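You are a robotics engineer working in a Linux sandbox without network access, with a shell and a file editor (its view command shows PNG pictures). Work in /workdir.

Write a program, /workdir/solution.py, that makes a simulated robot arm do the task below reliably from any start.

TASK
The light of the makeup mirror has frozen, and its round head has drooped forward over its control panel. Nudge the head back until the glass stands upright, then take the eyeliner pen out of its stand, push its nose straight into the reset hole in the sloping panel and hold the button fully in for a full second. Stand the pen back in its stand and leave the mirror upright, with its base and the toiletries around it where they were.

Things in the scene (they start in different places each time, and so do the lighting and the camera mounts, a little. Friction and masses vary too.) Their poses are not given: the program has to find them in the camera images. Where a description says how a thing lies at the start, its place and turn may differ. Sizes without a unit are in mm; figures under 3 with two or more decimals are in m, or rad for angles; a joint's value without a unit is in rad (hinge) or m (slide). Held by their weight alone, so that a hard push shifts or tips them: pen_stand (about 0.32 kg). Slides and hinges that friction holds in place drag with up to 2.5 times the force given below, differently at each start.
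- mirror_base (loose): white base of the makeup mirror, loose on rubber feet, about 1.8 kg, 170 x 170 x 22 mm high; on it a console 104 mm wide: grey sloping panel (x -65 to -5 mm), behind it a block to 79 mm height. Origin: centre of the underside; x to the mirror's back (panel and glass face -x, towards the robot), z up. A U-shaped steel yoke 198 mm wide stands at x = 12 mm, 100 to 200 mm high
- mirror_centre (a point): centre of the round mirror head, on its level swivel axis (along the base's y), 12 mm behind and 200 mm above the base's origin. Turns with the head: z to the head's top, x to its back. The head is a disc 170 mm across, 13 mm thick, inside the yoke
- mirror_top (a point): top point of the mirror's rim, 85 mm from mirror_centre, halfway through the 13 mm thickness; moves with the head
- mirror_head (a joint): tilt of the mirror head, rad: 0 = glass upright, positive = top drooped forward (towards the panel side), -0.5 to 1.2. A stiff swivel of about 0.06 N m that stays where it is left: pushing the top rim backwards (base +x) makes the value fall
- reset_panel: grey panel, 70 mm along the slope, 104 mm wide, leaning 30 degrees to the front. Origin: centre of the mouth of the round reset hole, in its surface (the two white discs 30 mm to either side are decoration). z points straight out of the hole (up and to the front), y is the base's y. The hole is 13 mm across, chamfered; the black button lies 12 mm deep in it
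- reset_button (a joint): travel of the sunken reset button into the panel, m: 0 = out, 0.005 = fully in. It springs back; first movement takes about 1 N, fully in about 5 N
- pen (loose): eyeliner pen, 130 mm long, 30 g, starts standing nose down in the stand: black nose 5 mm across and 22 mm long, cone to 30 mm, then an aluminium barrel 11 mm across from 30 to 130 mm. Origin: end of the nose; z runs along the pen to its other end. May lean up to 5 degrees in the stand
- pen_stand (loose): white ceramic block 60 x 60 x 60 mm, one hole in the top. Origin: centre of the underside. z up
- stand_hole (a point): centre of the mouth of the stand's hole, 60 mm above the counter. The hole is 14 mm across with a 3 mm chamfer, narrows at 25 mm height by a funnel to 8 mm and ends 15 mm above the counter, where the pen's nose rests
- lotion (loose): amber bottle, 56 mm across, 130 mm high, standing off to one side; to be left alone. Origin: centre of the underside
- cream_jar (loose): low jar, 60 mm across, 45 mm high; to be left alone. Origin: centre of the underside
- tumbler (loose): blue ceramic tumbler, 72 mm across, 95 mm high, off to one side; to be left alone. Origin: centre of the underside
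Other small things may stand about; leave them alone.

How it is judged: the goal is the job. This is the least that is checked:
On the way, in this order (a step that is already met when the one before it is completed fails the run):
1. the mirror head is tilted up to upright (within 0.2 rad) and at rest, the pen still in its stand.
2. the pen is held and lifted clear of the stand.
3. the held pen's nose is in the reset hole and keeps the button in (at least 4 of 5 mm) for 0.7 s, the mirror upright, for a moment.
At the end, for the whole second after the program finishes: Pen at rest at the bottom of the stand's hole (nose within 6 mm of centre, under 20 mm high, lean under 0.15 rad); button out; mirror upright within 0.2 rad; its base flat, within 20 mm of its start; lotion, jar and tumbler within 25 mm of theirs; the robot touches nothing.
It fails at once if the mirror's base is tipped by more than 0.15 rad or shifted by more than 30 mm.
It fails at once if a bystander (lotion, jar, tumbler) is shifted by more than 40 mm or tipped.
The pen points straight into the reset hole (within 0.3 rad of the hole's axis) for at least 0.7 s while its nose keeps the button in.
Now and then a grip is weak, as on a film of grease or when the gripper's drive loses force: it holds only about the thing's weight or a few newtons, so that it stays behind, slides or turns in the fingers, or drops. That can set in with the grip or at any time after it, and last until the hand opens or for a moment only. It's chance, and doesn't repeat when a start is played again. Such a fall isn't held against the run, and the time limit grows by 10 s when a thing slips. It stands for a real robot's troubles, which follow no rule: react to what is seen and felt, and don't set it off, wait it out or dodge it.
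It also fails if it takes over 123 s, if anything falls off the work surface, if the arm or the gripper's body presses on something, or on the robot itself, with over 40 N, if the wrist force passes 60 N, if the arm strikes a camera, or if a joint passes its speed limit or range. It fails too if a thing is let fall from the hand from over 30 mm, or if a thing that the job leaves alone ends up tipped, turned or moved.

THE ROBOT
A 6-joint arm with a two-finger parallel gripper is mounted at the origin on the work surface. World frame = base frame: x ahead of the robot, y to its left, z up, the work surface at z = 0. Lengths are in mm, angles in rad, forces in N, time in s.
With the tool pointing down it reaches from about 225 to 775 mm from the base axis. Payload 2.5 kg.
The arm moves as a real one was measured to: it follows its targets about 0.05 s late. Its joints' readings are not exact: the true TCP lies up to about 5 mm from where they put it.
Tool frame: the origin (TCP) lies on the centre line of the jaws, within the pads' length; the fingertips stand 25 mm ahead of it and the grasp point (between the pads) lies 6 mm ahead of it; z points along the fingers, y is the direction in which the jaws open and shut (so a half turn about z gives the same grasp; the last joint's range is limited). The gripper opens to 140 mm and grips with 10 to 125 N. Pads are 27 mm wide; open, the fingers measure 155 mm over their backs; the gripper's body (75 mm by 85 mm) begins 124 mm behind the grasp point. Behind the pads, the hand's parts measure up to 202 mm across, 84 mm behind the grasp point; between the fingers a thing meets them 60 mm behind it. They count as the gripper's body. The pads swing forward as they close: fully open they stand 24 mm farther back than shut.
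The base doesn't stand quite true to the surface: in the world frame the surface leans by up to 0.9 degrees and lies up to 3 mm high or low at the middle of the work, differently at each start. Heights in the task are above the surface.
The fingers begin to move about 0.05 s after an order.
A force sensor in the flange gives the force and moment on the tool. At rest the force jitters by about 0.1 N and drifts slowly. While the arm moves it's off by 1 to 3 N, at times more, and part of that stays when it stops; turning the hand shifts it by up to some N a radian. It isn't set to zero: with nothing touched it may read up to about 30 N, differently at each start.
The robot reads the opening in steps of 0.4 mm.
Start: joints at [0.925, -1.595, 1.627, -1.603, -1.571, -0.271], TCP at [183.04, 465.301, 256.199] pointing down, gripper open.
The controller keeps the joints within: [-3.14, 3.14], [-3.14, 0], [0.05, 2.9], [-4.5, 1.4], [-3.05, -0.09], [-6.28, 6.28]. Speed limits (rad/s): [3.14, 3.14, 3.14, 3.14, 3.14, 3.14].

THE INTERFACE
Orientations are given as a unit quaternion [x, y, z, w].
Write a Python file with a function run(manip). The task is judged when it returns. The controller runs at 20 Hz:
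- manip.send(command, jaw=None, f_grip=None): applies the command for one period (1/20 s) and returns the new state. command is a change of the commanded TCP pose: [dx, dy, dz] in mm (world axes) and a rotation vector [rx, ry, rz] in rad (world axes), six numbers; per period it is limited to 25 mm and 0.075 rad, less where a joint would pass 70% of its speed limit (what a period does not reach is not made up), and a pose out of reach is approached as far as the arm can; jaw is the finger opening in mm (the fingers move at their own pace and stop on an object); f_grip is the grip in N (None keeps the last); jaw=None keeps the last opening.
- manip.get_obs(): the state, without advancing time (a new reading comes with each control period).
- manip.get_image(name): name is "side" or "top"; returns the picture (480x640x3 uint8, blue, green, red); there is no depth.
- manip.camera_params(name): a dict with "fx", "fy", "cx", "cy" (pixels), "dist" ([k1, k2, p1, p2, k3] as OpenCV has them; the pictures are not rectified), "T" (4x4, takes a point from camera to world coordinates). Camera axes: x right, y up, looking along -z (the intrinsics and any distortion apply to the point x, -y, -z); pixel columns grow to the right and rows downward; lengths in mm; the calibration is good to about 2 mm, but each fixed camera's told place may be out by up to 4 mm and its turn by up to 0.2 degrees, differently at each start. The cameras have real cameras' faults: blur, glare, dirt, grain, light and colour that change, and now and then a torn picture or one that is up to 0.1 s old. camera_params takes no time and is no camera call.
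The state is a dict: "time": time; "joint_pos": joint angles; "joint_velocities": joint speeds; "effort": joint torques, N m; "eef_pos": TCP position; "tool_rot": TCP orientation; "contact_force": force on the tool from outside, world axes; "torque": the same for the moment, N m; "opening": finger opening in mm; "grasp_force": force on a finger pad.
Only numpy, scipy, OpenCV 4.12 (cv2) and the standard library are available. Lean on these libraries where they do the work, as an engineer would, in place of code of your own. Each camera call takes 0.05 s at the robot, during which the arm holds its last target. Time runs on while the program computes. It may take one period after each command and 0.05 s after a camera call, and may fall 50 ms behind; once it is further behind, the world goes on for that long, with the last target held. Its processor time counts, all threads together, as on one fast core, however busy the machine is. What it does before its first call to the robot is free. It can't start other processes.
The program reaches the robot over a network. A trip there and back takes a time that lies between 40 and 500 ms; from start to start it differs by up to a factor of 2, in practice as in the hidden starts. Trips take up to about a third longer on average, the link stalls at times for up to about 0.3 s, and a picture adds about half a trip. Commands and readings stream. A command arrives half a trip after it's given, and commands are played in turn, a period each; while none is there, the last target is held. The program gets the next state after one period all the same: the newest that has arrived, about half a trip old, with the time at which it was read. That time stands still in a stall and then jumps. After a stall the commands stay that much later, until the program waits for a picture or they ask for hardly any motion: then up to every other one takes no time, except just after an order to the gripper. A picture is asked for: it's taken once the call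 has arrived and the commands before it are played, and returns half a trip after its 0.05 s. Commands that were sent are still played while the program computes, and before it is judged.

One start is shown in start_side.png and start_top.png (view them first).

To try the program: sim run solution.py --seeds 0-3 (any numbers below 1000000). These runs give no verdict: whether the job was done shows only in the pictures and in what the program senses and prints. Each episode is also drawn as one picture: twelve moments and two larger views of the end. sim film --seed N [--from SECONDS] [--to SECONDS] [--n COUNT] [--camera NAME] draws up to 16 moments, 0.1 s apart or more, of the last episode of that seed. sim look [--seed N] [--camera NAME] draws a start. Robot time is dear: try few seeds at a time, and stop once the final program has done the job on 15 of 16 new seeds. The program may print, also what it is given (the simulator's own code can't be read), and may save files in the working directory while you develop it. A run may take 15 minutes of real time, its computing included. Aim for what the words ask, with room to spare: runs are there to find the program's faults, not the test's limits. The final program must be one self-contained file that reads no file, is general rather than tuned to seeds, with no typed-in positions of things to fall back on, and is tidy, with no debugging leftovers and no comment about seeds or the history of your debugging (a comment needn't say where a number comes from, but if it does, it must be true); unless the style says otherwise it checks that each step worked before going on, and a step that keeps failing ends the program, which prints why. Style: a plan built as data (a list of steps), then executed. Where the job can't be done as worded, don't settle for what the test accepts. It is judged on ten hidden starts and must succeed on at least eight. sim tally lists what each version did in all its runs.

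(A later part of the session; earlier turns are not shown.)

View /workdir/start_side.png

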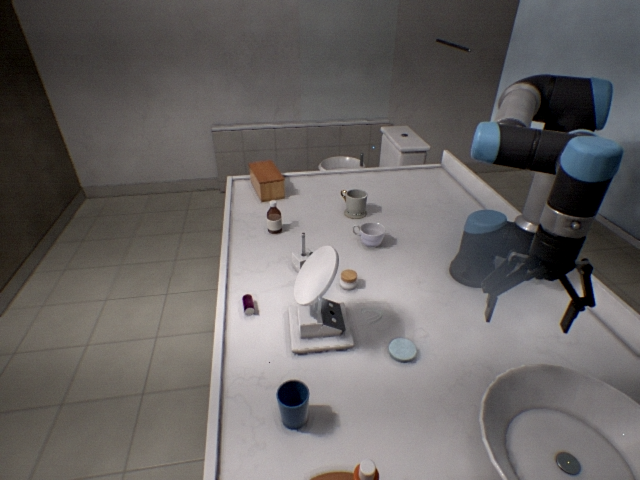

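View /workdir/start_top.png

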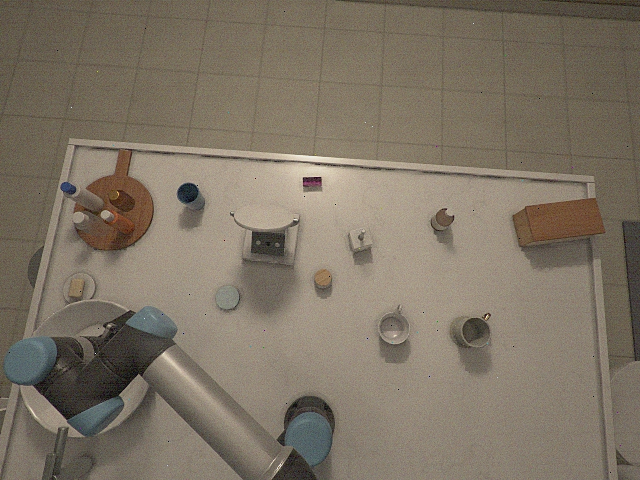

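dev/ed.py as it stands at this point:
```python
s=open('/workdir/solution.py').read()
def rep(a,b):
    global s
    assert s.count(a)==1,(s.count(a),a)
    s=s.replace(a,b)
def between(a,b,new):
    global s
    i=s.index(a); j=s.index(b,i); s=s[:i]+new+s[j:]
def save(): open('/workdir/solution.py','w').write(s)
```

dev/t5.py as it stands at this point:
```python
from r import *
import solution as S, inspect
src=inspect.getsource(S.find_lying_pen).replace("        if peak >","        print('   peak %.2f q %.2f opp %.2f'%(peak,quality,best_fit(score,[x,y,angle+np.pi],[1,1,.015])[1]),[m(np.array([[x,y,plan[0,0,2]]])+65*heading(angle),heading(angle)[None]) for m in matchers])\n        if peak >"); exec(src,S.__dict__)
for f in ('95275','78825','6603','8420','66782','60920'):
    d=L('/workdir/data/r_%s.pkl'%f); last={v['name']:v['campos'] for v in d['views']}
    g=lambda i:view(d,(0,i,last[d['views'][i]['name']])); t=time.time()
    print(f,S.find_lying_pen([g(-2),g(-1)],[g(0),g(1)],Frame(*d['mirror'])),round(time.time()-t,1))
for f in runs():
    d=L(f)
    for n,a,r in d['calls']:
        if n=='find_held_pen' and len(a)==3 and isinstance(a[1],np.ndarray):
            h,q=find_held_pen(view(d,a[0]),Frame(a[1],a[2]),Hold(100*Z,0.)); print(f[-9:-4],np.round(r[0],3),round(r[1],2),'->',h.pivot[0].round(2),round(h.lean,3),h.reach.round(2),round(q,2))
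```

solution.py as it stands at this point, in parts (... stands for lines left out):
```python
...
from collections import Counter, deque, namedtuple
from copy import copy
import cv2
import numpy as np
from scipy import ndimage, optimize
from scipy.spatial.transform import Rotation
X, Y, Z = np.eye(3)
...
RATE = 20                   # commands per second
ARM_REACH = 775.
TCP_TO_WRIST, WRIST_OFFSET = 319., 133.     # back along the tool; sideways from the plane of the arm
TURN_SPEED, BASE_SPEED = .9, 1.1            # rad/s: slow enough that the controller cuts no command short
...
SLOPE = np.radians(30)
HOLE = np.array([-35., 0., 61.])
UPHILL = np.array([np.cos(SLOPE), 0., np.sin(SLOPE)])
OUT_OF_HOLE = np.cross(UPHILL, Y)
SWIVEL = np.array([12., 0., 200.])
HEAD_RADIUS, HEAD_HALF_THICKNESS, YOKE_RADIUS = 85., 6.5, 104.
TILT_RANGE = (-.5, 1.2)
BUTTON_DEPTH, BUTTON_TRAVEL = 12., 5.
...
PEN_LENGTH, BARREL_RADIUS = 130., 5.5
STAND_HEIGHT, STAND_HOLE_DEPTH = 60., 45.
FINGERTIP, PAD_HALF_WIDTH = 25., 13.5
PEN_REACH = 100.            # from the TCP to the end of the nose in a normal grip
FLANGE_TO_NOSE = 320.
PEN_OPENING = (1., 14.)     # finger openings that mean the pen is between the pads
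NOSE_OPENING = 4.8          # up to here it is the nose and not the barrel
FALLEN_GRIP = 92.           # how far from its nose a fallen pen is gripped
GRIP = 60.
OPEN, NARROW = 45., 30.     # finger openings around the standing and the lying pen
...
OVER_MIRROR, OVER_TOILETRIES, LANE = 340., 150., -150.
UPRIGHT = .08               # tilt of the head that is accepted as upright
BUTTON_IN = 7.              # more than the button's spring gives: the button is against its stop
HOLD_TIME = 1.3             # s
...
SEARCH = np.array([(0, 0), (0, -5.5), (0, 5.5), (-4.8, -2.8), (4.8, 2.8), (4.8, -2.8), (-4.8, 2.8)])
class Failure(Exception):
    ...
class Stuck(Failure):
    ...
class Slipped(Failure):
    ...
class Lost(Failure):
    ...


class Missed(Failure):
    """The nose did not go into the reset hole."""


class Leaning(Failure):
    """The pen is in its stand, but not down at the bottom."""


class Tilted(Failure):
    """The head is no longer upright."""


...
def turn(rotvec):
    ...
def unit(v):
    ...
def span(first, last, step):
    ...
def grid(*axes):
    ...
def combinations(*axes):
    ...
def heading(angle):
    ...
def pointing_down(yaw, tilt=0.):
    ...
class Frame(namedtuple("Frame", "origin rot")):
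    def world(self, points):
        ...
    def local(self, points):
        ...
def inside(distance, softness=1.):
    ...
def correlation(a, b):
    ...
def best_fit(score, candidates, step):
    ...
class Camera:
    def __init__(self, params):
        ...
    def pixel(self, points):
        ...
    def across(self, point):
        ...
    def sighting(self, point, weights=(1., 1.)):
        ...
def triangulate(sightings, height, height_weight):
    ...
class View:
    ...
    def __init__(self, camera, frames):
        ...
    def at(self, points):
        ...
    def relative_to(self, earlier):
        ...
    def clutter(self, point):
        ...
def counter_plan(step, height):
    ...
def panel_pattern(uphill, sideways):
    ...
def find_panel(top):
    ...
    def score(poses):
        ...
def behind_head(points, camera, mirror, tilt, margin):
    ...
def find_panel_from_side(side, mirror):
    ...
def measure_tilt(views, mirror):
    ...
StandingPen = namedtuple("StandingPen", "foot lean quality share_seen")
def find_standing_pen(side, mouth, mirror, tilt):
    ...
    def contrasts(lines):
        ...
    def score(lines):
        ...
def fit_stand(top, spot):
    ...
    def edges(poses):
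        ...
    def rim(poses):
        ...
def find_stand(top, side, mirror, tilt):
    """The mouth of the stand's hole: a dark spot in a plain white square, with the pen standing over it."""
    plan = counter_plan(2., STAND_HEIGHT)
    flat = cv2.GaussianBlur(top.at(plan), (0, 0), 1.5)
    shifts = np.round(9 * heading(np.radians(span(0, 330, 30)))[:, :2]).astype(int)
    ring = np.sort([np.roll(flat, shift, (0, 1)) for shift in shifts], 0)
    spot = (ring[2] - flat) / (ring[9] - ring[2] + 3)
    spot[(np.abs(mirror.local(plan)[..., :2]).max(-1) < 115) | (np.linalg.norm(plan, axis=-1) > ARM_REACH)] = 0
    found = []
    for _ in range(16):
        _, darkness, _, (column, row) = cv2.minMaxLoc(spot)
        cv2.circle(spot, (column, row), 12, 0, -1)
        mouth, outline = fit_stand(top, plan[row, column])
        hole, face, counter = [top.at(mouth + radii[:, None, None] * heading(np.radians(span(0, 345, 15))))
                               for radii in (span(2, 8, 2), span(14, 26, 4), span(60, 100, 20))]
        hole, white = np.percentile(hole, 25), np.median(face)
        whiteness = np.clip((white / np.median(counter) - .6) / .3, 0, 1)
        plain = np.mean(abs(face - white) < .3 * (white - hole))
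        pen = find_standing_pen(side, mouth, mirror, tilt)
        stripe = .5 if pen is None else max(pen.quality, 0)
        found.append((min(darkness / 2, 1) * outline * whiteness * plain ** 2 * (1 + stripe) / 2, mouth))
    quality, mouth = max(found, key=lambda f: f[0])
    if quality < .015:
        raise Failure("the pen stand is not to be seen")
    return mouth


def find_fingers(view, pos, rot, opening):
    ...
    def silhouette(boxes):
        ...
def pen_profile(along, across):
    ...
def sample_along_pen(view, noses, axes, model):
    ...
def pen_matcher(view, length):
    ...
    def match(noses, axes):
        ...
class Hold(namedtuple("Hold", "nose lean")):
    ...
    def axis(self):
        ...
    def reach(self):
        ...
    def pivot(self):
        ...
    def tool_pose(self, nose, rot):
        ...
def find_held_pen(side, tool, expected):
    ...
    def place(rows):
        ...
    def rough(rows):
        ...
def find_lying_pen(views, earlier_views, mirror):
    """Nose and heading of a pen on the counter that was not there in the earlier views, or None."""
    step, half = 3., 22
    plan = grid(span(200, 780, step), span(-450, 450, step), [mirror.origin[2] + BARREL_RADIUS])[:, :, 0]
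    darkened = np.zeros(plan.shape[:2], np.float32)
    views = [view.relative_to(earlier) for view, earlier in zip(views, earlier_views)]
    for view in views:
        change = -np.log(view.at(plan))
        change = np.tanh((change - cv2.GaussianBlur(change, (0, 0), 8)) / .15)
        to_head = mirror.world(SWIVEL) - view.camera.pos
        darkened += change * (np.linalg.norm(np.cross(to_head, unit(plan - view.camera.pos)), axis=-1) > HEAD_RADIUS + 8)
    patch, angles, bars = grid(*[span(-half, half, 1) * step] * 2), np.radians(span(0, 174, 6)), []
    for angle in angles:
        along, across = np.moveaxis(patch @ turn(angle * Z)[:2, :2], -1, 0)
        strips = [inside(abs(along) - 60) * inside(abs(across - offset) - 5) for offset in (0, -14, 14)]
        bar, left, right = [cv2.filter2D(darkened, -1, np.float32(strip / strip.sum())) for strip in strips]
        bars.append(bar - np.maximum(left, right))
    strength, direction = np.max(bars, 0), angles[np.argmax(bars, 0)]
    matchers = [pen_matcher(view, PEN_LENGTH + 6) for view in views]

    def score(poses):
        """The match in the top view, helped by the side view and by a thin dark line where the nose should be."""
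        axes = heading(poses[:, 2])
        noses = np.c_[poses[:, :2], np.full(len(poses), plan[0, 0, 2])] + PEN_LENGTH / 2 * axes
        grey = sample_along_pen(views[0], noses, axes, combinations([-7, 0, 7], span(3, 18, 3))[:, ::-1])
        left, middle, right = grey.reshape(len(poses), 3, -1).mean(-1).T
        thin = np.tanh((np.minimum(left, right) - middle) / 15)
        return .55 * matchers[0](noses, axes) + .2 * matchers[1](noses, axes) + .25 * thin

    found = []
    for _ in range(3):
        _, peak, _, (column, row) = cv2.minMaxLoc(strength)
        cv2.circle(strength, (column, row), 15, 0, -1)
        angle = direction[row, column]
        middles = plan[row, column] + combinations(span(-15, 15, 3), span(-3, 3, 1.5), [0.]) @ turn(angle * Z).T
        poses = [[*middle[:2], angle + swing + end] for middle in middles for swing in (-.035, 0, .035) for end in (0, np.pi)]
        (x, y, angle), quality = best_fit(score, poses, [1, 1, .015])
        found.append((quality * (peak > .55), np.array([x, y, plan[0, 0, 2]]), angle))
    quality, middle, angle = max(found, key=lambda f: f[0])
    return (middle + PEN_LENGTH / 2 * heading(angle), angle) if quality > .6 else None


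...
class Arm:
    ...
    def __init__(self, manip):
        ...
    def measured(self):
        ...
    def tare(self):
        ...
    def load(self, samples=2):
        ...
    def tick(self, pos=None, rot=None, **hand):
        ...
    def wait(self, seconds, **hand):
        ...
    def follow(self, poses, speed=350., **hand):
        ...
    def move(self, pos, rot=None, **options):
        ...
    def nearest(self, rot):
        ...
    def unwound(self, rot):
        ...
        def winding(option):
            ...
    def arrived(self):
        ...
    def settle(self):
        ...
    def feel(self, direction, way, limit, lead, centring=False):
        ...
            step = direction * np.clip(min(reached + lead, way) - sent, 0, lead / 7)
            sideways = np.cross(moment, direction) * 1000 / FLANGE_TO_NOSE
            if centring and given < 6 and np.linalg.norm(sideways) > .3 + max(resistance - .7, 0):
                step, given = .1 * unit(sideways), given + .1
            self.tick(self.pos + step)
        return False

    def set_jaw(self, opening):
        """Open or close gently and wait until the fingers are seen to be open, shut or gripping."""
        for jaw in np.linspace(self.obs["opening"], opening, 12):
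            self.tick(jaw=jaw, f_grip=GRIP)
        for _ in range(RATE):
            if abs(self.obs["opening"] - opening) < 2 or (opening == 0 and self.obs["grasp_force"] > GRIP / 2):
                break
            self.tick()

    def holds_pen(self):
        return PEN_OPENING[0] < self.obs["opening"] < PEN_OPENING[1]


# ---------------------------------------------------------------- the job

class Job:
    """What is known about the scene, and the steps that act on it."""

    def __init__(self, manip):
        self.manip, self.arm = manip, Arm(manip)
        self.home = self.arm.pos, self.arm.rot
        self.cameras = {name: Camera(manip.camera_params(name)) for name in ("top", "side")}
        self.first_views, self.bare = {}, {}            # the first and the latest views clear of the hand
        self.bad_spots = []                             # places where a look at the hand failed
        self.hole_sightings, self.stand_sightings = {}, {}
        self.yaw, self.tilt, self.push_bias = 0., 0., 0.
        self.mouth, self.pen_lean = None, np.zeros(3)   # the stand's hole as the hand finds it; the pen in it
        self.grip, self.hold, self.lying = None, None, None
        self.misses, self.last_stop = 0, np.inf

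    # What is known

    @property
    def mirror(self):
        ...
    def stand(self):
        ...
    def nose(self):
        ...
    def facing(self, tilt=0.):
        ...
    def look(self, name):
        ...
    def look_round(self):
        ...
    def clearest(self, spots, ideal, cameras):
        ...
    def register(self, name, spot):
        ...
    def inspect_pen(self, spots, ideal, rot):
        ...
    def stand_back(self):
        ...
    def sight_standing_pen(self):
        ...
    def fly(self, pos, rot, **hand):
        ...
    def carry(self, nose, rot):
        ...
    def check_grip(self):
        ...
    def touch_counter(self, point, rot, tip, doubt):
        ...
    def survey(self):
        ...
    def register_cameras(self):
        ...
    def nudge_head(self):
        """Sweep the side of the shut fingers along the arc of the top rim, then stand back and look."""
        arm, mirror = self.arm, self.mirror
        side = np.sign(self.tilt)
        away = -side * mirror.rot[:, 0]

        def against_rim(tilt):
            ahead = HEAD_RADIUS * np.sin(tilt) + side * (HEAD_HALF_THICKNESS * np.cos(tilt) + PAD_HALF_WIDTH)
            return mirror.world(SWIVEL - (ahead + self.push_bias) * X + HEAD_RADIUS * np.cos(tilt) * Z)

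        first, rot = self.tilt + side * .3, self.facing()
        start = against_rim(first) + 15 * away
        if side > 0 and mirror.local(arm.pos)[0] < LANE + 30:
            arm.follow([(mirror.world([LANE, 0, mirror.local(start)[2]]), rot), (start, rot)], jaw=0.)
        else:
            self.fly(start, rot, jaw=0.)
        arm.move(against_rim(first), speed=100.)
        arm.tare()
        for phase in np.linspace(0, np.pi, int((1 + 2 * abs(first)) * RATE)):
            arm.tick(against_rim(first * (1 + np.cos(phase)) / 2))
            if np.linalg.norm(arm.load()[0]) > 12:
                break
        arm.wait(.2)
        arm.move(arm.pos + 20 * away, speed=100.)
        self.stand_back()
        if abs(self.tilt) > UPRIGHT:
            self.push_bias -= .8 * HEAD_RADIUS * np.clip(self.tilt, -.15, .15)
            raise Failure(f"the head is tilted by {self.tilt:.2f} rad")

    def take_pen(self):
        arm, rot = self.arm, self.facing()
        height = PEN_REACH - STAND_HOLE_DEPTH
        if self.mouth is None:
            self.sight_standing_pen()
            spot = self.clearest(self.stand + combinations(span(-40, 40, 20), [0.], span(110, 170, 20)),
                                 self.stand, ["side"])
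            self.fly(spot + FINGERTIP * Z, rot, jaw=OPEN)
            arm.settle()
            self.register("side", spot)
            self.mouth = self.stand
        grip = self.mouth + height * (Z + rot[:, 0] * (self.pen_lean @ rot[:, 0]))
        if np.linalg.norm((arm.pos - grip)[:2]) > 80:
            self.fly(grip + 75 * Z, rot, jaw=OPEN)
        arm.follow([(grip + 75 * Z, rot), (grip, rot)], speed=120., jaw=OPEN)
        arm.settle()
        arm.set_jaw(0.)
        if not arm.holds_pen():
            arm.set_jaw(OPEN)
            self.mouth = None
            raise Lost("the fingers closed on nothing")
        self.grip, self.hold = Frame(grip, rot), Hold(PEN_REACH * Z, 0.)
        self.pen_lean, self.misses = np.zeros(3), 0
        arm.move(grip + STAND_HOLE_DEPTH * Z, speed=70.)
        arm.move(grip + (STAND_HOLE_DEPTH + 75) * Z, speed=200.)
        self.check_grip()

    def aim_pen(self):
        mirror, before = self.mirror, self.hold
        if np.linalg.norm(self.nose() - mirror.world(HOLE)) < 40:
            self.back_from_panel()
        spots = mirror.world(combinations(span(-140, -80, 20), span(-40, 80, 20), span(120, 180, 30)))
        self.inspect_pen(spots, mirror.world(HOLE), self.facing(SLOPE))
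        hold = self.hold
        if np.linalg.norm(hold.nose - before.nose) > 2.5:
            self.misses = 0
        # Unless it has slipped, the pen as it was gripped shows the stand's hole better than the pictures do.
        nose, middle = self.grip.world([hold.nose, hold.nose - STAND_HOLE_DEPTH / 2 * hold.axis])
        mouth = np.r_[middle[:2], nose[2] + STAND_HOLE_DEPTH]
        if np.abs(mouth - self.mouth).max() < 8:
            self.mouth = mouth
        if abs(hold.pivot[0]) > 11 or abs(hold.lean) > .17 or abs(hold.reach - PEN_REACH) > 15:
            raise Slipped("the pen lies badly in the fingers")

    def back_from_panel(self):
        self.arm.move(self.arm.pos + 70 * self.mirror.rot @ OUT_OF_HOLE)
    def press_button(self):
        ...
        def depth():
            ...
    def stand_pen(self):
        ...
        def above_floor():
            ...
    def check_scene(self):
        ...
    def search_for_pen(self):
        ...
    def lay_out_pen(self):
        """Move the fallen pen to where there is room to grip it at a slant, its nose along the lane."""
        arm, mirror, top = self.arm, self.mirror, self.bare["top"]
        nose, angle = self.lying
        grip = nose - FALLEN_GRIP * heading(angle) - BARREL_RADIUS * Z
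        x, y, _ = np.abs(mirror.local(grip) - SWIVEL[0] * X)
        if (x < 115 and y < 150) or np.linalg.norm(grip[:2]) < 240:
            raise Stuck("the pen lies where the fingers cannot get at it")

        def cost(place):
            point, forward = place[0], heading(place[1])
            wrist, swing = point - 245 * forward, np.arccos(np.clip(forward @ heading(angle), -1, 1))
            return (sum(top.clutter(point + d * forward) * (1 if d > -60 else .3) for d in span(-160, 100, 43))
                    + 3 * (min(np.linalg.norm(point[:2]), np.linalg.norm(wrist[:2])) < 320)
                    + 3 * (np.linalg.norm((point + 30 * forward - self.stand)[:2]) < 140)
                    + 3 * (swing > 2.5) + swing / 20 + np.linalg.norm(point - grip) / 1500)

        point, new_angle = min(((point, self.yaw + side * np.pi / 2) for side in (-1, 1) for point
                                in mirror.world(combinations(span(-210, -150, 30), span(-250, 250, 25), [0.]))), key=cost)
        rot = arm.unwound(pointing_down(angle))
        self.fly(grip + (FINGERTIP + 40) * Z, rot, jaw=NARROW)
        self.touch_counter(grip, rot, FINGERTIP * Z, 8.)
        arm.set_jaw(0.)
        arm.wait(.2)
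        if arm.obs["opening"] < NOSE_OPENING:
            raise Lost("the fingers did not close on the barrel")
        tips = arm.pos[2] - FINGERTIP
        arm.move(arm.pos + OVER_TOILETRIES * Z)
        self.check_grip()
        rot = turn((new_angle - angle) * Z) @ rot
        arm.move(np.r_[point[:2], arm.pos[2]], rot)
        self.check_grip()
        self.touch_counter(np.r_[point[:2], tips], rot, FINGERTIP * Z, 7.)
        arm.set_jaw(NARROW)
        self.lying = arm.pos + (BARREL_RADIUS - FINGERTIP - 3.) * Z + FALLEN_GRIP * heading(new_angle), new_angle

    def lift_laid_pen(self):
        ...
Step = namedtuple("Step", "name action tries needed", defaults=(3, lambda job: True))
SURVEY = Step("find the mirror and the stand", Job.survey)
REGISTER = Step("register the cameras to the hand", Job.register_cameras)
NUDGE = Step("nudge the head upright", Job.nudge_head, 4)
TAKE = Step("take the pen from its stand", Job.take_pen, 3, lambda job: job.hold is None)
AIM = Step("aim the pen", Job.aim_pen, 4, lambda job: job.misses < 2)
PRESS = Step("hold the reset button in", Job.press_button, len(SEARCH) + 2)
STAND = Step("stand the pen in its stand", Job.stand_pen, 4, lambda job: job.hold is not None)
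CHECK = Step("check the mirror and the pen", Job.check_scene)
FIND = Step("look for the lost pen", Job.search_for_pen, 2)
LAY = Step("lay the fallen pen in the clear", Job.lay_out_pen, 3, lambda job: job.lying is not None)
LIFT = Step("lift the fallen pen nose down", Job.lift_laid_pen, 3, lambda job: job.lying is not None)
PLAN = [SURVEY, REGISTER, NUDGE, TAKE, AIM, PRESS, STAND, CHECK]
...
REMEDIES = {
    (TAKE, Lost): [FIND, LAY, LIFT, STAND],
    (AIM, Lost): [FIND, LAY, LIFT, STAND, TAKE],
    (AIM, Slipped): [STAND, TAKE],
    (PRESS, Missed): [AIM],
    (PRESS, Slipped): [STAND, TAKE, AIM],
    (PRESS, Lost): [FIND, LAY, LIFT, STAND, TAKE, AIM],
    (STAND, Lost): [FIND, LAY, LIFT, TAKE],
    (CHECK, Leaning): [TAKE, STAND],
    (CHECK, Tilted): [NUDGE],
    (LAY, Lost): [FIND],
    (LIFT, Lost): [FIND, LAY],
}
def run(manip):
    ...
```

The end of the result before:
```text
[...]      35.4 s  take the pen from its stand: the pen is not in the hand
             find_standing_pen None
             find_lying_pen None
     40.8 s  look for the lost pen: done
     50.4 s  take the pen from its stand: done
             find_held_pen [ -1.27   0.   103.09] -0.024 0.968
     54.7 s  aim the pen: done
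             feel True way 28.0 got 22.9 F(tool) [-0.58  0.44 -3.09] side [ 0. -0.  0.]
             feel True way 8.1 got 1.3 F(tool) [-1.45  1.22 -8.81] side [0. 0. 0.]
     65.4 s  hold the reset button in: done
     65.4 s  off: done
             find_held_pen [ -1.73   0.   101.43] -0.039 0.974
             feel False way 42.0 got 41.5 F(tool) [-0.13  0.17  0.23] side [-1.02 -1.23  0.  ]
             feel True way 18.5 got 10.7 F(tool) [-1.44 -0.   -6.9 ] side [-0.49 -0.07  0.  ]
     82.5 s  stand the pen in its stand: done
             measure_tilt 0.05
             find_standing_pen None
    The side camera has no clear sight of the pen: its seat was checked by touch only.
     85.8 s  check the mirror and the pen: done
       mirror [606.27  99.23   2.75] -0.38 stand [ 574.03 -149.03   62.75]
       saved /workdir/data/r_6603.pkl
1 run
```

```bash
cd /workdir/dev; python3 - <<'E'
from ed import *
between("    def set_jaw","# ---------------------------------------------------------------- the job",'''    def set_jaw(self, opening):
        """Open or close gently and wait until the fingers are seen to be open, shut or gripping."""
        for jaw in np.linspace(self.obs["opening"], opening, 12):
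            self.tick(jaw=jaw, f_grip=GRIP)
        for _ in range(int(1.5 * RATE)):
            if abs(self.obs["opening"] - opening) < 1 or (opening == 0 and self.grips_firmly()):
                break
            self.tick()

    def close_on_pen(self):
        """Close on the pen where it rests, afresh if the grip feels weak; False if nothing is there."""
        opening = self.obs["opening"]
        for _ in range(3):
            self.set_jaw(0.)
            if self.grips_firmly() or not self.holds_pen():
                return self.holds_pen()
            print("The grip is weak: closing again.")
            self.set_jaw(opening)
        raise Stuck("the grip stays weak")

    def holds_pen(self):
        return PEN_OPENING[0] < self.obs["opening"] < PEN_OPENING[1]

    def grips_firmly(self):
        return self.obs["grasp_force"] > GRIP / 2


''')
rep('''        arm.set_jaw(0.)
        if not arm.holds_pen():
            arm.set_jaw(OPEN)
            self.mouth = None''','''        if not arm.close_on_pen():
            self.mouth = None''')
rep('''        arm.set_jaw(0.)
        arm.wait(.2)
        if arm.obs["opening"] < NOSE_OPENING:''','''        arm.close_on_pen()
        arm.wait(.2)
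        if arm.obs["opening"] < NOSE_OPENING:''')
rep('''        arm.set_jaw(0.)
        self.hold = Hold(corner''','''        if not arm.close_on_pen():
            raise Lost("the fingers closed on nothing")
        self.hold = Hold(corner''')
rep('''            raise Slipped("the pen lies badly in the fingers")
''','''            raise Slipped("the pen lies badly in the fingers")
        if not self.arm.grips_firmly():
            raise Slipped("the grip has weakened")
''')
rep("arm.move(arm.pos + 20 * away, speed=100.)","arm.move(arm.pos + 30 * away, speed=120.)")
rep("if quality < .015:","if quality < .03:")
save()
E
cd ..; awk 'length>120{print FILENAME": "FNR": "length}' solution.py; wc -l solution.py; sed -n '1,75p' solution.py; sed -n '/^class Arm/,$p' solution.py
```

```text
solution.py: 479: 121
solution.py: 504: 126
solution.py: 883: 121
solution.py: 966: 122
1051 solution.py
"""Right the makeup mirror, press its reset button with the eyeliner pen, put the pen back.

Lengths are in mm, angles in rad, forces in N. The job is the list PLAN at the end of the file.
"""
from collections import Counter, deque, namedtuple
from copy import copy

import cv2
import numpy as np
from scipy import ndimage, optimize
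from scipy.spatial.transform import Rotation

X, Y, Z = np.eye(3)

# The arm.
RATE = 20                   # commands per second
ARM_REACH = 775.
TCP_TO_WRIST, WRIST_OFFSET = 319., 133.     # back along the tool; sideways from the plane of the arm
TURN_SPEED, BASE_SPEED = .9, 1.1            # rad/s: slow enough that the controller cuts no command short

# The mirror, in the frame of its base.
SLOPE = np.radians(30)
HOLE = np.array([-35., 0., 61.])
UPHILL = np.array([np.cos(SLOPE), 0., np.sin(SLOPE)])
OUT_OF_HOLE = np.cross(UPHILL, Y)
SWIVEL = np.array([12., 0., 200.])
HEAD_RADIUS, HEAD_HALF_THICKNESS, YOKE_RADIUS = 85., 6.5, 104.
TILT_RANGE = (-.5, 1.2)
BUTTON_DEPTH, BUTTON_TRAVEL = 12., 5.

# The pen, its stand and the hand.
PEN_LENGTH, BARREL_RADIUS = 130., 5.5
STAND_HEIGHT, STAND_HOLE_DEPTH = 60., 45.
FINGERTIP, PAD_HALF_WIDTH = 25., 13.5
PEN_REACH = 100.            # from the TCP to the end of the nose in a normal grip
FLANGE_TO_NOSE = 320.
PEN_OPENING = (1., 14.)     # finger openings that mean the pen is between the pads
NOSE_OPENING = 4.8          # up to here it is the nose and not the barrel
FALLEN_GRIP = 92.           # how far from its nose a fallen pen is gripped
GRIP = 60.
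OPEN, NARROW = 45., 30.     # finger openings around the standing and the lying pen

# Clear of everything: the TCP above the mirror, the pen's nose above the toiletries,
# and the mirror-frame x of a lane that passes in front of the mirror.
OVER_MIRROR, OVER_TOILETRIES, LANE = 340., 150., -150.

UPRIGHT = .08               # tilt of the head that is accepted as upright
BUTTON_IN = 7.              # more than the button's spring gives: the button is against its stop
HOLD_TIME = 1.3             # s

# Where to try for the reset hole, as (uphill, sideways) from its estimated centre.
SEARCH = np.array([(0, 0), (0, -5.5), (0, 5.5), (-4.8, -2.8), (4.8, 2.8), (4.8, -2.8), (-4.8, 2.8)])


class Failure(Exception):
    """A step did not work; it may be tried again."""


class Stuck(Failure):
    """Trying again would not help, or would not be safe."""


class Slipped(Failure):
    """The pen is still in the hand, but the grip is not to be trusted."""


class Lost(Failure):
    """The pen is not in the hand."""


class Missed(Failure):
    """The nose did not go into the reset hole."""


class Leaning(Failure):
class Arm:
    """Streams commands and keeps track of the commanded pose."""

    def __init__(self, manip):
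        self.manip = manip
        self.obs = manip.get_obs()
        self.loads = deque([np.r_[self.obs["contact_force"], self.obs["torque"]]], 6)
        self.pos, self.rot = self.measured()
        self.tare()

    def measured(self):
        return np.array(self.obs["eef_pos"]), Rotation.from_quat(self.obs["tool_rot"]).as_matrix()

    def tare(self):
        self.zero = np.mean(self.loads, 0)

    def load(self, samples=2):
        """Force and moment on the tool since the last tare."""
        return np.split(np.mean(list(self.loads)[-samples:], 0) - self.zero, 2)

    def tick(self, pos=None, rot=None, **hand):
        pos, rot = self.pos if pos is None else pos, self.rot if rot is None else rot
        self.obs = self.manip.send([*(pos - self.pos), *Rotation.from_matrix(rot @ self.rot.T).as_rotvec()], **hand)
        self.pos, self.rot = pos, rot
        self.loads.append(np.r_[self.obs["contact_force"], self.obs["torque"]])

    def wait(self, seconds, **hand):
        for _ in range(round(seconds * RATE)):
            self.tick(**hand)

    def follow(self, poses, speed=350., **hand):
        """Run through (position, orientation) pairs without stopping; a moving average rounds the corners."""
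        start, start_rot = self.pos, self.rot
        corners = np.array([np.zeros(6)] + [np.r_[pos - start, Rotation.from_matrix(rot @ start_rot.T).as_rotvec()]
                                            for pos, rot in poses])
        knots = np.vstack([corners[:1], *[np.linspace(a, b, 9)[1:] for a, b in zip(corners, corners[1:])]])
        wrist = (start + knots[:, :3] - TCP_TO_WRIST * turn(knots[:, 3:]) @ start_rot[:, 2])[:, :2]
        base_angle = np.unwrap(np.arctan2(wrist[:, 1], wrist[:, 0])
                               - np.arcsin(np.minimum(WRIST_OFFSET / np.linalg.norm(wrist, axis=1), 1)))
        legs = np.diff(knots, axis=0)
        seconds = np.max([np.linalg.norm(legs[:, :3], axis=1) / speed, np.linalg.norm(legs[:, 3:], axis=1) / TURN_SPEED,
                          abs(np.diff(base_angle)) / BASE_SPEED], 0)
        times = np.r_[0, np.cumsum(seconds + 1e-6)] * RATE
        window = 2 * int(2 + speed / 130) + 1
        ticks = np.arange(-(window // 2), times[-1] + window // 2 + 1)
        path = ndimage.uniform_filter1d([np.interp(ticks, times, k) for k in knots.T], window, mode="nearest")
        for offset in path.T[1:]:
            self.tick(start + offset[:3], turn(offset[3:]) @ start_rot, **hand)

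    def move(self, pos, rot=None, **options):
        self.follow([(pos, self.rot if rot is None else rot)], **options)

    def nearest(self, rot):
        """Of the two orientations that give the same grasp, the one nearer to the present one."""
        return rot if rot[:, 1] @ self.rot[:, 1] > 0 else rot @ turn(np.pi * Z)

    def unwound(self, rot):
        """Of the two downward orientations that give the same grasp, the one that winds the last joint less."""
        def winding(option):
            swing = Rotation.from_matrix(option @ self.rot.T).as_rotvec()[2]
            return abs(self.obs["joint_pos"][5] - swing) + abs(swing) / 2

        return min(rot, rot @ turn(np.pi * Z), key=winding)

    def arrived(self):
        """Wait for the readings to catch up with the commands."""
        for _ in range(int(1.5 * RATE)):
            if np.linalg.norm(self.measured()[0] - self.pos) < .3:
                return True
            self.tick()
        return False

    def settle(self):
        """Come to rest in free space, making up for whatever the controller cut from the commands."""
        if not self.arrived():
            goal = self.pos, self.rot
            self.pos, self.rot = self.measured()
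            self.move(*goal, speed=50.)
            if not self.arrived():
                raise Stuck("the arm does not get to its target")
        self.wait(.2)

    def feel(self, direction, way, limit, lead, centring=False):
        """Advance by up to `way`; True as soon as the resistance passes `limit`.

        The command is never more than `lead` ahead of the last reading, which bounds the force of
        a hard contact however slow the link is. When `centring`, a push on the pen from the side,
        which the moment shows far more finely than the force, halts the advance while the hand yields.
        """
        start, given = self.pos, 0.
        for _ in range(int((way / lead + 5) * RATE)):
            force, moment = self.load()
            resistance = -force @ direction
            if resistance > limit:
                return True
            reached, sent = (self.measured()[0] - start) @ direction, (self.pos - start) @ direction
            if reached > way - .5:
                break
            step = direction * np.clip(min(reached + lead, way) - sent, 0, lead / 7)
            sideways = np.cross(moment, direction) * 1000 / FLANGE_TO_NOSE
            if centring and given < 6 and np.linalg.norm(sideways) > .3 + max(resistance - .7, 0):
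                step, given = .1 * unit(sideways), given + .1
            self.tick(self.pos + step)
        return False

    def set_jaw(self, opening):
        """Open or close gently and wait until the fingers are seen to be open, shut or gripping."""
        for jaw in np.linspace(self.obs["opening"], opening, 12):
            self.tick(jaw=jaw, f_grip=GRIP)
        for _ in range(int(1.5 * RATE)):
            if abs(self.obs["opening"] - opening) < 1 or (opening == 0 and self.grips_firmly()):
                break
            self.tick()

    def close_on_pen(self):
        """Close on the pen where it rests, afresh if the grip feels weak; False if nothing is there."""
        opening = self.obs["opening"]
        for _ in range(3):
            self.set_jaw(0.)
            if self.grips_firmly() or not self.holds_pen():
                return self.holds_pen()
            print("The grip is weak: closing again.")
            self.set_jaw(opening)
        raise Stuck("the grip stays weak")

    def holds_pen(self):
        return PEN_OPENING[0] < self.obs["opening"] < PEN_OPENING[1]

    def grips_firmly(self):
        return self.obs["grasp_force"] > GRIP / 2


# ---------------------------------------------------------------- the job

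class Job:
    """What is known about the scene, and the steps that act on it."""

    def __init__(self, manip):
        self.manip, self.arm = manip, Arm(manip)
        self.home = self.arm.pos, self.arm.rot
        self.cameras = {name: Camera(manip.camera_params(name)) for name in ("top", "side")}
        self.first_views, self.bare = {}, {}            # the first and the latest views clear of the hand
        self.bad_spots = []                             # places where a look at the hand failed
        self.hole_sightings, self.stand_sightings = {}, {}
        self.yaw, self.tilt, self.push_bias = 0., 0., 0.
        self.mouth, self.pen_lean = None, np.zeros(3)   # the stand's hole as the hand finds it; the pen in it
        self.grip, self.hold, self.lying = None, None, None
        self.misses, self.last_stop = 0, np.inf

    # What is known

    @property
    def mirror(self):
        rot = turn(self.yaw * Z)
        return Frame(triangulate(self.hole_sightings.values(), HOLE[2], .25) - rot @ HOLE, rot)

    @property
    def stand(self):
        return triangulate(self.stand_sightings.values(), self.mirror.origin[2] + STAND_HEIGHT, 3.)

    def nose(self):
        """Where the end of the held pen's nose was at the last reading."""
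        return Frame(*self.arm.measured()).world(self.hold.nose)

    def facing(self, tilt=0.):
        """Tool orientation square to the mirror."""
        return self.arm.nearest(pointing_down(self.yaw, tilt))

    # Looking

    def look(self, name):
        self.arm.wait(.2)
        return View(self.cameras[name], [self.manip.get_image(name) for _ in range(3)])

    def look_round(self):
        self.bare = {name: self.look(name) for name in self.cameras}
        return self.bare["top"], self.bare["side"]

    def clearest(self, spots, ideal, cameras):
        """The spot near `ideal` that the cameras see past the mirror and against a plain background."""
        hidden = behind_head(spots, self.cameras["side"], self.mirror, self.tilt, 30.)
        costs = hidden + np.linalg.norm(spots - ideal, axis=1) / 800
        costs += [sum(self.bare[name].clutter(spot) for name in cameras) for spot in spots]
        for bad in self.bad_spots:
            costs += np.linalg.norm(spots - bad, axis=1) < 45
        return spots[costs.argmin()]

    def register(self, name, spot):
        """Shift a camera so that it sees the fingertips where the robot reports them; returns the view."""
        view = self.look(name)
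        shift, quality = find_fingers(view, self.arm.pos, self.arm.rot, self.manip.get_obs()["opening"])
        if quality < .75:
            self.bad_spots.append(spot)
            raise Failure(f"the {name} camera does not see the fingertips")
        view.camera.pos = view.camera.pos - shift
        return view

    def inspect_pen(self, spots, ideal, rot):
        """Show the pen to the side camera and measure how it lies in the hand."""
        spot = self.clearest(spots, ideal, ["side"])
        self.carry(spot, rot)
        hold, quality = find_held_pen(self.register("side", spot), Frame(self.arm.pos, self.arm.rot), self.hold)
        self.check_grip()
        if quality < .7:
            self.bad_spots.append(spot)
            raise Failure("the pen is not to be seen in the hand")
        self.hold = hold

    def stand_back(self):
        """Withdraw the empty hand towards the robot and take a fresh look at the mirror."""
        self.fly(300 * unit(self.mirror.origin * [1, 1, 0]) + OVER_MIRROR * Z, self.facing())
        top, side = self.look_round()
        hole = find_panel_from_side(side, self.mirror)
        if hole is not None:
            self.hole_sightings["side"] = side.camera.sighting(hole)
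        self.tilt = measure_tilt((top, side), self.mirror)

    def sight_standing_pen(self):
        """Note where the pen stands; False if the side camera has no clear sight of it in the stand."""
        side = self.bare["side"]
        pen = find_standing_pen(side, self.stand, self.mirror, self.tilt)
        if pen is None or pen.quality < .55 or pen.share_seen < .7:
            return False
        self.stand_sightings["side"], self.pen_lean = side.camera.sighting(pen.foot, (1.5, 0.)), pen.lean
        return True

    # Moving

    def fly(self, pos, rot, **hand):
        """Move the hand up, across above the mirror, and down."""
        arm = self.arm
        arm.follow([(np.r_[arm.pos[:2], OVER_MIRROR], arm.rot), (np.r_[pos[:2], OVER_MIRROR], rot), (pos, rot)], **hand)

    def carry(self, nose, rot):
        """Bring the pen's nose to a place, passing in front of the mirror if it lies in between."""
        mirror = self.mirror
        start, goal = mirror.local(Frame(self.arm.pos, self.arm.rot).world(self.hold.nose)), mirror.local(nose)
        way = []
        if abs(start[1] - goal[1]) > 100:
            way = [[min(x, LANE + 30), y, OVER_TOILETRIES] for x, y, _ in (start, goal)]
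            way.append([*goal[:2], max(goal[2], OVER_TOILETRIES)])
        self.arm.follow([self.hold.tool_pose(point, rot) for point in mirror.world(way + [goal])], speed=300.)
        self.check_grip()

    def check_grip(self):
        self.arm.settle()
        if not self.arm.holds_pen():
            self.hold = None
            raise Lost("the pen is not in the hand")

    def touch_counter(self, point, rot, tip, doubt):
        """Lower `tip`, a point in the tool's frame, to the counter within `doubt` of `point`, and ease off."""
        arm = self.arm
        arm.move(point + doubt * Z - rot @ tip, rot, speed=200.)
        arm.settle()
        arm.tare()
        if not arm.feel(-Z, 2 * doubt + 4, limit=3., lead=.8):
            raise Stuck("the fingers do not find the counter")
        arm.move(arm.measured()[0] + 1.5 * Z, speed=40.)

    # The steps

    def survey(self):
        top, side = self.look_round()
        self.first_views = self.bare
        hole, self.yaw = find_panel(top)
        self.hole_sightings = {"top": top.camera.sighting(hole)}
        self.tilt = measure_tilt([top], self.mirror)
        self.stand_sightings = {"top": top.camera.sighting(find_stand(top, side, self.mirror, self.tilt))}

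    def register_cameras(self):
        arm, mirror = self.arm, self.mirror
        spots = mirror.world(combinations([LANE, LANE + 25], span(-150, 150, 25), [170., 200.]))
        spot, rot = self.clearest(spots, mirror.world(HOLE), self.cameras), pointing_down(self.yaw, np.radians(35))
        pos = spot - FINGERTIP * rot[:, 2]
        arm.follow([(np.r_[pos[:2], OVER_MIRROR], pointing_down(self.yaw)), (pos, rot)], jaw=0., f_grip=GRIP)
        arm.settle()
        for name in self.cameras:
            self.register(name, spot)

    def nudge_head(self):
        """Sweep the side of the shut fingers along the arc of the top rim, then stand back and look."""
        arm, mirror = self.arm, self.mirror
        side = np.sign(self.tilt)
        away = -side * mirror.rot[:, 0]

        def against_rim(tilt):
            ahead = HEAD_RADIUS * np.sin(tilt) + side * (HEAD_HALF_THICKNESS * np.cos(tilt) + PAD_HALF_WIDTH)
            return mirror.world(SWIVEL - (ahead + self.push_bias) * X + HEAD_RADIUS * np.cos(tilt) * Z)

        first, rot = self.tilt + side * .3, self.facing()
        start = against_rim(first) + 15 * away
        if side > 0 and mirror.local(arm.pos)[0] < LANE + 30:
            arm.follow([(mirror.world([LANE, 0, mirror.local(start)[2]]), rot), (start, rot)], jaw=0.)
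        else:
            self.fly(start, rot, jaw=0.)
        arm.move(against_rim(first), speed=100.)
        arm.tare()
        for phase in np.linspace(0, np.pi, int((1 + 2 * abs(first)) * RATE)):
            arm.tick(against_rim(first * (1 + np.cos(phase)) / 2))
            if np.linalg.norm(arm.load()[0]) > 12:
                break
        arm.wait(.2)
        arm.move(arm.pos + 30 * away, speed=120.)
        self.stand_back()
        if abs(self.tilt) > UPRIGHT:
            self.push_bias -= .8 * HEAD_RADIUS * np.clip(self.tilt, -.15, .15)
            raise Failure(f"the head is tilted by {self.tilt:.2f} rad")

    def take_pen(self):
        arm, rot = self.arm, self.facing()
        height = PEN_REACH - STAND_HOLE_DEPTH
        if self.mouth is None:
            self.sight_standing_pen()
            spot = self.clearest(self.stand + combinations(span(-40, 40, 20), [0.], span(110, 170, 20)),
                                 self.stand, ["side"])
            self.fly(spot + FINGERTIP * Z, rot, jaw=OPEN)
            arm.settle()
            self.register("side", spot)
            self.mouth = self.stand
        grip = self.mouth + height * (Z + rot[:, 0] * (self.pen_lean @ rot[:, 0]))
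        if np.linalg.norm((arm.pos - grip)[:2]) > 80:
            self.fly(grip + 75 * Z, rot, jaw=OPEN)
        arm.follow([(grip + 75 * Z, rot), (grip, rot)], speed=120., jaw=OPEN)
        arm.settle()
        if not arm.close_on_pen():
            self.mouth = None
            raise Lost("the fingers closed on nothing")
        self.grip, self.hold = Frame(grip, rot), Hold(PEN_REACH * Z, 0.)
        self.pen_lean, self.misses = np.zeros(3), 0
        arm.move(grip + STAND_HOLE_DEPTH * Z, speed=70.)
        arm.move(grip + (STAND_HOLE_DEPTH + 75) * Z, speed=200.)
        self.check_grip()

    def aim_pen(self):
        mirror, before = self.mirror, self.hold
        if np.linalg.norm(self.nose() - mirror.world(HOLE)) < 40:
            self.back_from_panel()
        spots = mirror.world(combinations(span(-140, -80, 20), span(-40, 80, 20), span(120, 180, 30)))
        self.inspect_pen(spots, mirror.world(HOLE), self.facing(SLOPE))
        hold = self.hold
        if np.linalg.norm(hold.nose - before.nose) > 2.5:
            self.misses = 0
        # Unless it has slipped, the pen as it was gripped shows the stand's hole better than the pictures do.
        nose, middle = self.grip.world([hold.nose, hold.nose - STAND_HOLE_DEPTH / 2 * hold.axis])
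        mouth = np.r_[middle[:2], nose[2] + STAND_HOLE_DEPTH]
        if np.abs(mouth - self.mouth).max() < 8:
            self.mouth = mouth
        if abs(hold.pivot[0]) > 11 or abs(hold.lean) > .17 or abs(hold.reach - PEN_REACH) > 15:
            raise Slipped("the pen lies badly in the fingers")
        if not self.arm.grips_firmly():
            raise Slipped("the grip has weakened")

    def back_from_panel(self):
        self.arm.move(self.arm.pos + 70 * self.mirror.rot @ OUT_OF_HOLE)

    def press_button(self):
        arm, mirror, rot = self.arm, self.mirror, self.facing(SLOPE)
        hole, inward = mirror.world(HOLE), -mirror.rot @ OUT_OF_HOLE
        aim = hole + mirror.rot @ (SEARCH[self.misses % len(SEARCH)] @ [UPHILL, Y])
        standoff, bottom = 7., BUTTON_DEPTH + BUTTON_TRAVEL

        def depth():
            return (self.nose() - hole) @ inward

        way_in = [standoff] if depth() > -40 else [40., standoff]
        arm.follow([self.hold.tool_pose(aim - distance * inward, rot) for distance in way_in], speed=120.)
        self.check_grip()
        arm.tare()
        try:
            if arm.feel(inward, standoff + bottom + 4, limit=3., lead=1.6, centring=True) and depth() < BUTTON_DEPTH - 5:
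                self.misses += 1
                raise Missed("the nose met the panel beside the hole")
            held_since = None
            for _ in range(5 * RATE):
                if -arm.load(3)[0] @ inward < BUTTON_IN:
                    held_since = None
                    if depth() > bottom + 6 or not arm.feel(inward, bottom + 7 - depth(), BUTTON_IN + 1, lead=.7):
                        break
                held_since = held_since or arm.obs["time"]
                if arm.obs["time"] - held_since >= HOLD_TIME:
                    return
                arm.tick()
            raise Slipped("the pen gave way before the button was held in")
        finally:
            arm.move(arm.pos - (max(depth(), 0.) + standoff + 2) * inward, speed=40.)

    def stand_pen(self):
        arm, mouth = self.arm, self.stand if self.mouth is None else self.mouth
        if np.linalg.norm(self.nose() - self.mirror.world(HOLE)) < 40:
            self.back_from_panel()
        rot = self.facing()
        self.inspect_pen(mouth + combinations(span(-60, 30, 30), [0.], span(60, 120, 30)), mouth, rot)
        arm.follow([self.hold.tool_pose(mouth + height * Z, rot) for height in (50., 9.)], speed=120.)
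        self.check_grip()
        arm.tare()

        def above_floor():
            return self.nose()[2] - mouth[2] + STAND_HOLE_DEPTH

        arm.feel(-Z, above_floor() - 12, limit=4., lead=3.5, centring=True)
        for _ in range(4):      # a knock on the funnel passes; the floor keeps pushing back
            if arm.load()[0][2] < 4 and not arm.feel(-Z, max(1., above_floor() + 6), limit=4., lead=1.8, centring=True):
                break
            arm.wait(.5)
            if arm.load()[0][2] > 4:
                break
        stop, earlier = above_floor(), self.last_stop
        self.last_stop = stop
        if stop > 12 or (stop > 5 and abs(stop - earlier) > 2):
            arm.move(*self.hold.tool_pose(mouth + 50 * Z, rot), speed=60.)
            raise Failure(f"the pen stopped {stop:.0f} mm above the bottom of the stand")
        arm.move(arm.measured()[0] + .5 * Z, speed=20.)
        arm.set_jaw(OPEN)
        arm.move(arm.pos + 80 * Z, speed=200.)
        self.hold = None

    def check_scene(self):
        self.stand_back()
        if abs(self.tilt) > 1.5 * UPRIGHT:
            raise Tilted(f"the head is tilted by {self.tilt:.2f} rad")
        if not self.sight_standing_pen():
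            print("The side camera has no clear sight of the pen: its seat was checked by touch only.")
        elif np.linalg.norm(self.pen_lean) > .14:
            raise Leaning("the pen leans in its stand")

    def search_for_pen(self):
        """With the arm out of the way, look for the pen on the counter; else it is felt for in its stand."""
        self.arm.set_jaw(OPEN)
        self.hold = self.lying = None
        self.fly(self.home[0], self.arm.unwound(self.home[1]))
        views = self.look_round()
        if not self.sight_standing_pen():
            self.lying = find_lying_pen(views, self.first_views.values(), self.mirror)

    def lay_out_pen(self):
        """Move the fallen pen to where there is room to grip it at a slant, its nose along the lane."""
        arm, mirror, top = self.arm, self.mirror, self.bare["top"]
        nose, angle = self.lying
        grip = nose - FALLEN_GRIP * heading(angle) - BARREL_RADIUS * Z
        x, y, _ = np.abs(mirror.local(grip) - SWIVEL[0] * X)
        if (x < 115 and y < 150) or np.linalg.norm(grip[:2]) < 240:
            raise Stuck("the pen lies where the fingers cannot get at it")

        def cost(place):
            point, forward = place[0], heading(place[1])
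            wrist, swing = point - 245 * forward, np.arccos(np.clip(forward @ heading(angle), -1, 1))
            return (sum(top.clutter(point + d * forward) * (1 if d > -60 else .3) for d in span(-160, 100, 43))
                    + 3 * (min(np.linalg.norm(point[:2]), np.linalg.norm(wrist[:2])) < 320)
                    + 3 * (np.linalg.norm((point + 30 * forward - self.stand)[:2]) < 140)
                    + 3 * (swing > 2.5) + swing / 20 + np.linalg.norm(point - grip) / 1500)

        point, new_angle = min(((point, self.yaw + side * np.pi / 2) for side in (-1, 1) for point
                                in mirror.world(combinations(span(-210, -150, 30), span(-250, 250, 25), [0.]))), key=cost)
        rot = arm.unwound(pointing_down(angle))
        self.fly(grip + (FINGERTIP + 40) * Z, rot, jaw=NARROW)
        self.touch_counter(grip, rot, FINGERTIP * Z, 8.)
        arm.close_on_pen()
        arm.wait(.2)
        if arm.obs["opening"] < NOSE_OPENING:
            raise Lost("the fingers did not close on the barrel")
        tips = arm.pos[2] - FINGERTIP
        arm.move(arm.pos + OVER_TOILETRIES * Z)
        self.check_grip()
        rot = turn((new_angle - angle) * Z) @ rot
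        arm.move(np.r_[point[:2], arm.pos[2]], rot)
        self.check_grip()
        self.touch_counter(np.r_[point[:2], tips], rot, FINGERTIP * Z, 7.)
        arm.set_jaw(NARROW)
        self.lying = arm.pos + (BARREL_RADIUS - FINGERTIP - 3.) * Z + FALLEN_GRIP * heading(new_angle), new_angle

    def lift_laid_pen(self):
        """Grip the pen at 45 degrees, so that with the hand leaning the other way it hangs nose down."""
        arm, (nose, angle) = self.arm, self.lying
        upright, rot = arm.rot, arm.nearest(pointing_down(angle, np.pi / 4))
        side = np.sign(rot[:, 0] @ heading(angle))
        corner = np.array([-side * PAD_HALF_WIDTH, 0, FINGERTIP])
        self.touch_counter(nose - FALLEN_GRIP * heading(angle) - BARREL_RADIUS * Z, rot, corner, 6.)
        if not arm.close_on_pen():
            raise Lost("the fingers closed on nothing")
        self.hold = Hold(corner + (FALLEN_GRIP * heading(angle) + 4 * Z) @ rot, side * np.pi / 4)
        arm.move(arm.pos + 100 * Z)
        arm.move(arm.pos + 110 * Z, upright)
        before_stand = self.mirror.world([LANE + 30, self.mirror.local(self.stand)[1], 0])
        arm.move(np.r_[before_stand[:2], arm.pos[2]], pointing_down(self.yaw + np.pi * (side > 0)))
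        self.check_grip()
        self.lying = None


# ---------------------------------------------------------------- the plan

Step = namedtuple("Step", "name action tries needed", defaults=(3, lambda job: True))

SURVEY = Step("find the mirror and the stand", Job.survey)
REGISTER = Step("register the cameras to the hand", Job.register_cameras)
NUDGE = Step("nudge the head upright", Job.nudge_head, 4)
TAKE = Step("take the pen from its stand", Job.take_pen, 3, lambda job: job.hold is None)
AIM = Step("aim the pen", Job.aim_pen, 4, lambda job: job.misses < 2)
PRESS = Step("hold the reset button in", Job.press_button, len(SEARCH) + 2)
STAND = Step("stand the pen in its stand", Job.stand_pen, 4, lambda job: job.hold is not None)
CHECK = Step("check the mirror and the pen", Job.check_scene)
FIND = Step("look for the lost pen", Job.search_for_pen, 2)
LAY = Step("lay the fallen pen in the clear", Job.lay_out_pen, 3, lambda job: job.lying is not None)
LIFT = Step("lift the fallen pen nose down", Job.lift_laid_pen, 3, lambda job: job.lying is not None)

PLAN = [SURVEY, REGISTER, NUDGE, TAKE, AIM, PRESS, STAND, CHECK]

# The steps that go before a new try, by the step that failed and the kind of failure.
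REMEDIES = {
    (TAKE, Lost): [FIND, LAY, LIFT, STAND],
    (AIM, Lost): [FIND, LAY, LIFT, STAND, TAKE],
    (AIM, Slipped): [STAND, TAKE],
    (PRESS, Missed): [AIM],
    (PRESS, Slipped): [STAND, TAKE, AIM],
    (PRESS, Lost): [FIND, LAY, LIFT, STAND, TAKE, AIM],
    (STAND, Lost): [FIND, LAY, LIFT, TAKE],
    (CHECK, Leaning): [TAKE, STAND],
    (CHECK, Tilted): [NUDGE],
    (LAY, Lost): [FIND],
    (LIFT, Lost): [FIND, LAY],
}


def run(manip):
    job, queue, failures = Job(manip), deque(PLAN), Counter()
    while queue:
        step = queue.popleft()
        if not step.needed(job):
            continue
        try:
            step.action(job)
            print(f"{job.arm.obs['time']:5.1f} s  {step.name}: done")
        except Failure as failure:
            print(f"{job.arm.obs['time']:5.1f} s  {step.name}: {failure}")
            failures[step] += 1
            if failures[step] >= step.tries or isinstance(failure, Stuck):
                print(f"Giving up: could not {step.name}, because {failure}.")
                return
            queue.extendleft(reversed([*REMEDIES.get((step, type(failure)), []), step]))
```

```bash
cd /workdir/dev; python3 - <<'E'
from ed import *
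rep("side = np.sign(self.tilt)\n","side = 1. if self.tilt >= 0 else -1.            # push from the front or from behind\n")
between("        for _ in range(4):      # a knock","        stop, earlier",'''        for _ in range(4):      # a knock on the funnel passes; the floor keeps pushing back
            if not arm.feel(-Z, max(1., above_floor() + 8), limit=4., lead=1.8, centring=True):
                break
            arm.wait(.5)
            if arm.load()[0][2] > 4:
                break
        self.felt_floor = arm.load()[0][2] > 4
''')
rep("self.misses, self.last_stop = 0, np.inf","self.misses, self.last_stop, self.felt_floor = 0, np.inf, False")
rep('''    def check_scene(self):
''','''    def check_scene(self):
        if not self.felt_floor:
            raise Unseated("the pen was let go without the bottom of the stand being felt")
''')
import ed
ed.s=ed.s.replace("Leaning","Unseated")
rep("but not down at the bottom.","but perhaps not down at the bottom.")
rep("Job.check_scene)","Job.check_scene, 2)")
rep('''        seconds = np.max([np.linalg.norm(legs[:, :3], axis=1) / speed, np.linalg.norm(legs[:, 3:], axis=1) / TURN_SPEED,
''','''        seconds = np.max([np.linalg.norm(legs[:, :3], axis=1) / speed,
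                          np.linalg.norm(legs[:, 3:], axis=1) / TURN_SPEED,
''')
rep('''            if arm.feel(inward, standoff + bottom + 4, limit=3., lead=1.6, centring=True) and depth() < BUTTON_DEPTH - 5:
''','''            touched = arm.feel(inward, standoff + bottom + 4, limit=3., lead=1.6, centring=True)
            if touched and depth() < BUTTON_DEPTH - 5:
''')
rep('''        point, new_angle = min(((point, self.yaw + side * np.pi / 2) for side in (-1, 1) for point
                                in mirror.world(combinations(span(-210, -150, 30), span(-250, 250, 25), [0.]))), key=cost)
''','''        lane = mirror.world(combinations(LANE - span(0, 60, 30), span(-250, 250, 25), [0.]))
        point, new_angle = min(((point, self.yaw + side * np.pi / 2) for point in lane for side in (-1, 1)), key=cost)
''')
rep('''        darkened += change * (np.linalg.norm(np.cross(to_head, unit(plan - view.camera.pos)), axis=-1) > HEAD_RADIUS + 8)
''','''        past_head = np.linalg.norm(np.cross(to_head, unit(plan - view.camera.pos)), axis=-1) > HEAD_RADIUS + 8
        darkened += change * past_head
''')
rep('''        poses = [[*middle[:2], angle + swing + end] for middle in middles for swing in (-.035, 0, .035) for end in (0, np.pi)]
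''','''        poses = [[*middle[:2], angle + swing + end]
                 for middle in middles for swing in (-.035, 0, .035) for end in (0, np.pi)]
''')
rep('''        stop, earlier = above_floor(), self.last_stop
''','''        # Stopping twice at the same slightly high place means that the floor is there.
        stop, earlier = above_floor(), self.last_stop
''')
save()
E
cd ..; awk 'length>120{print FILENAME": "FNR": "length}' solution.py; python3 -c "import solution"; sim run solution.py --seeds 200-207 | tee dev/final1.txt | grep -v -e drawn -e ': done'
```

```text
seed 200: ran (97.94 s, 1.99 s of it while the program computed)
  peaks (forces smoothed over 0.04 s; joint_speed as a share of its limit): {'wrist_N': 14.72, 'joint_speed': 0.54}
  printed:
     34.5 s  aim the pen: the grip has weakened
    The side camera has no clear sight of the pen: its seat was checked by touch only.
seed 201: ran (71.33 s, 1.45 s of it while the program computed)
  peaks (forces smoothed over 0.04 s; joint_speed as a share of its limit): {'wrist_N': 16.14, 'joint_speed': 0.49}
  printed:
    The side camera has no clear sight of the pen: its seat was checked by touch only.
seed 202: ran (67.28 s, 1.41 s of it while the program computed)
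  peaks (forces smoothed over 0.04 s; joint_speed as a share of its limit): {'wrist_N': 12.85, 'joint_speed': 0.59}
  printed:
seed 203: ran (72.45 s, 1.42 s of it while the program computed)
  peaks (forces smoothed over 0.04 s; joint_speed as a share of its limit): {'wrist_N': 13.25, 'joint_speed': 0.48}
  printed:
    The side camera has no clear sight of the pen: its seat was checked by touch only.
seed 204: ran (73.18 s, 1.57 s of it while the program computed)
  peaks (forces smoothed over 0.04 s; joint_speed as a share of its limit): {'wrist_N': 13.96, 'joint_speed': 0.56}
  printed:
     17.4 s  nudge the head upright: the head is tilted by -0.11 rad
seed 205: ran (64.24 s, 1.39 s of it while the program computed)
  peaks (forces smoothed over 0.04 s; joint_speed as a share of its limit): {'wrist_N': 16.74, 'joint_speed': 0.5}
  printed:
seed 206: ran (63.83 s, 1.44 s of it while the program computed)
  peaks (forces smoothed over 0.04 s; joint_speed as a share of its limit): {'wrist_N': 13.24, 'joint_speed': 0.51}
  printed:
    The side camera has no clear sight of the pen: its seat was checked by touch only.
seed 207: ran (69.49 s, 1.34 s of it while the program computed)
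  peaks (forces smoothed over 0.04 s; joint_speed as a share of its limit): {'wrist_N': 12.4, 'joint_speed': 0.46}
  printed:
8 run
```

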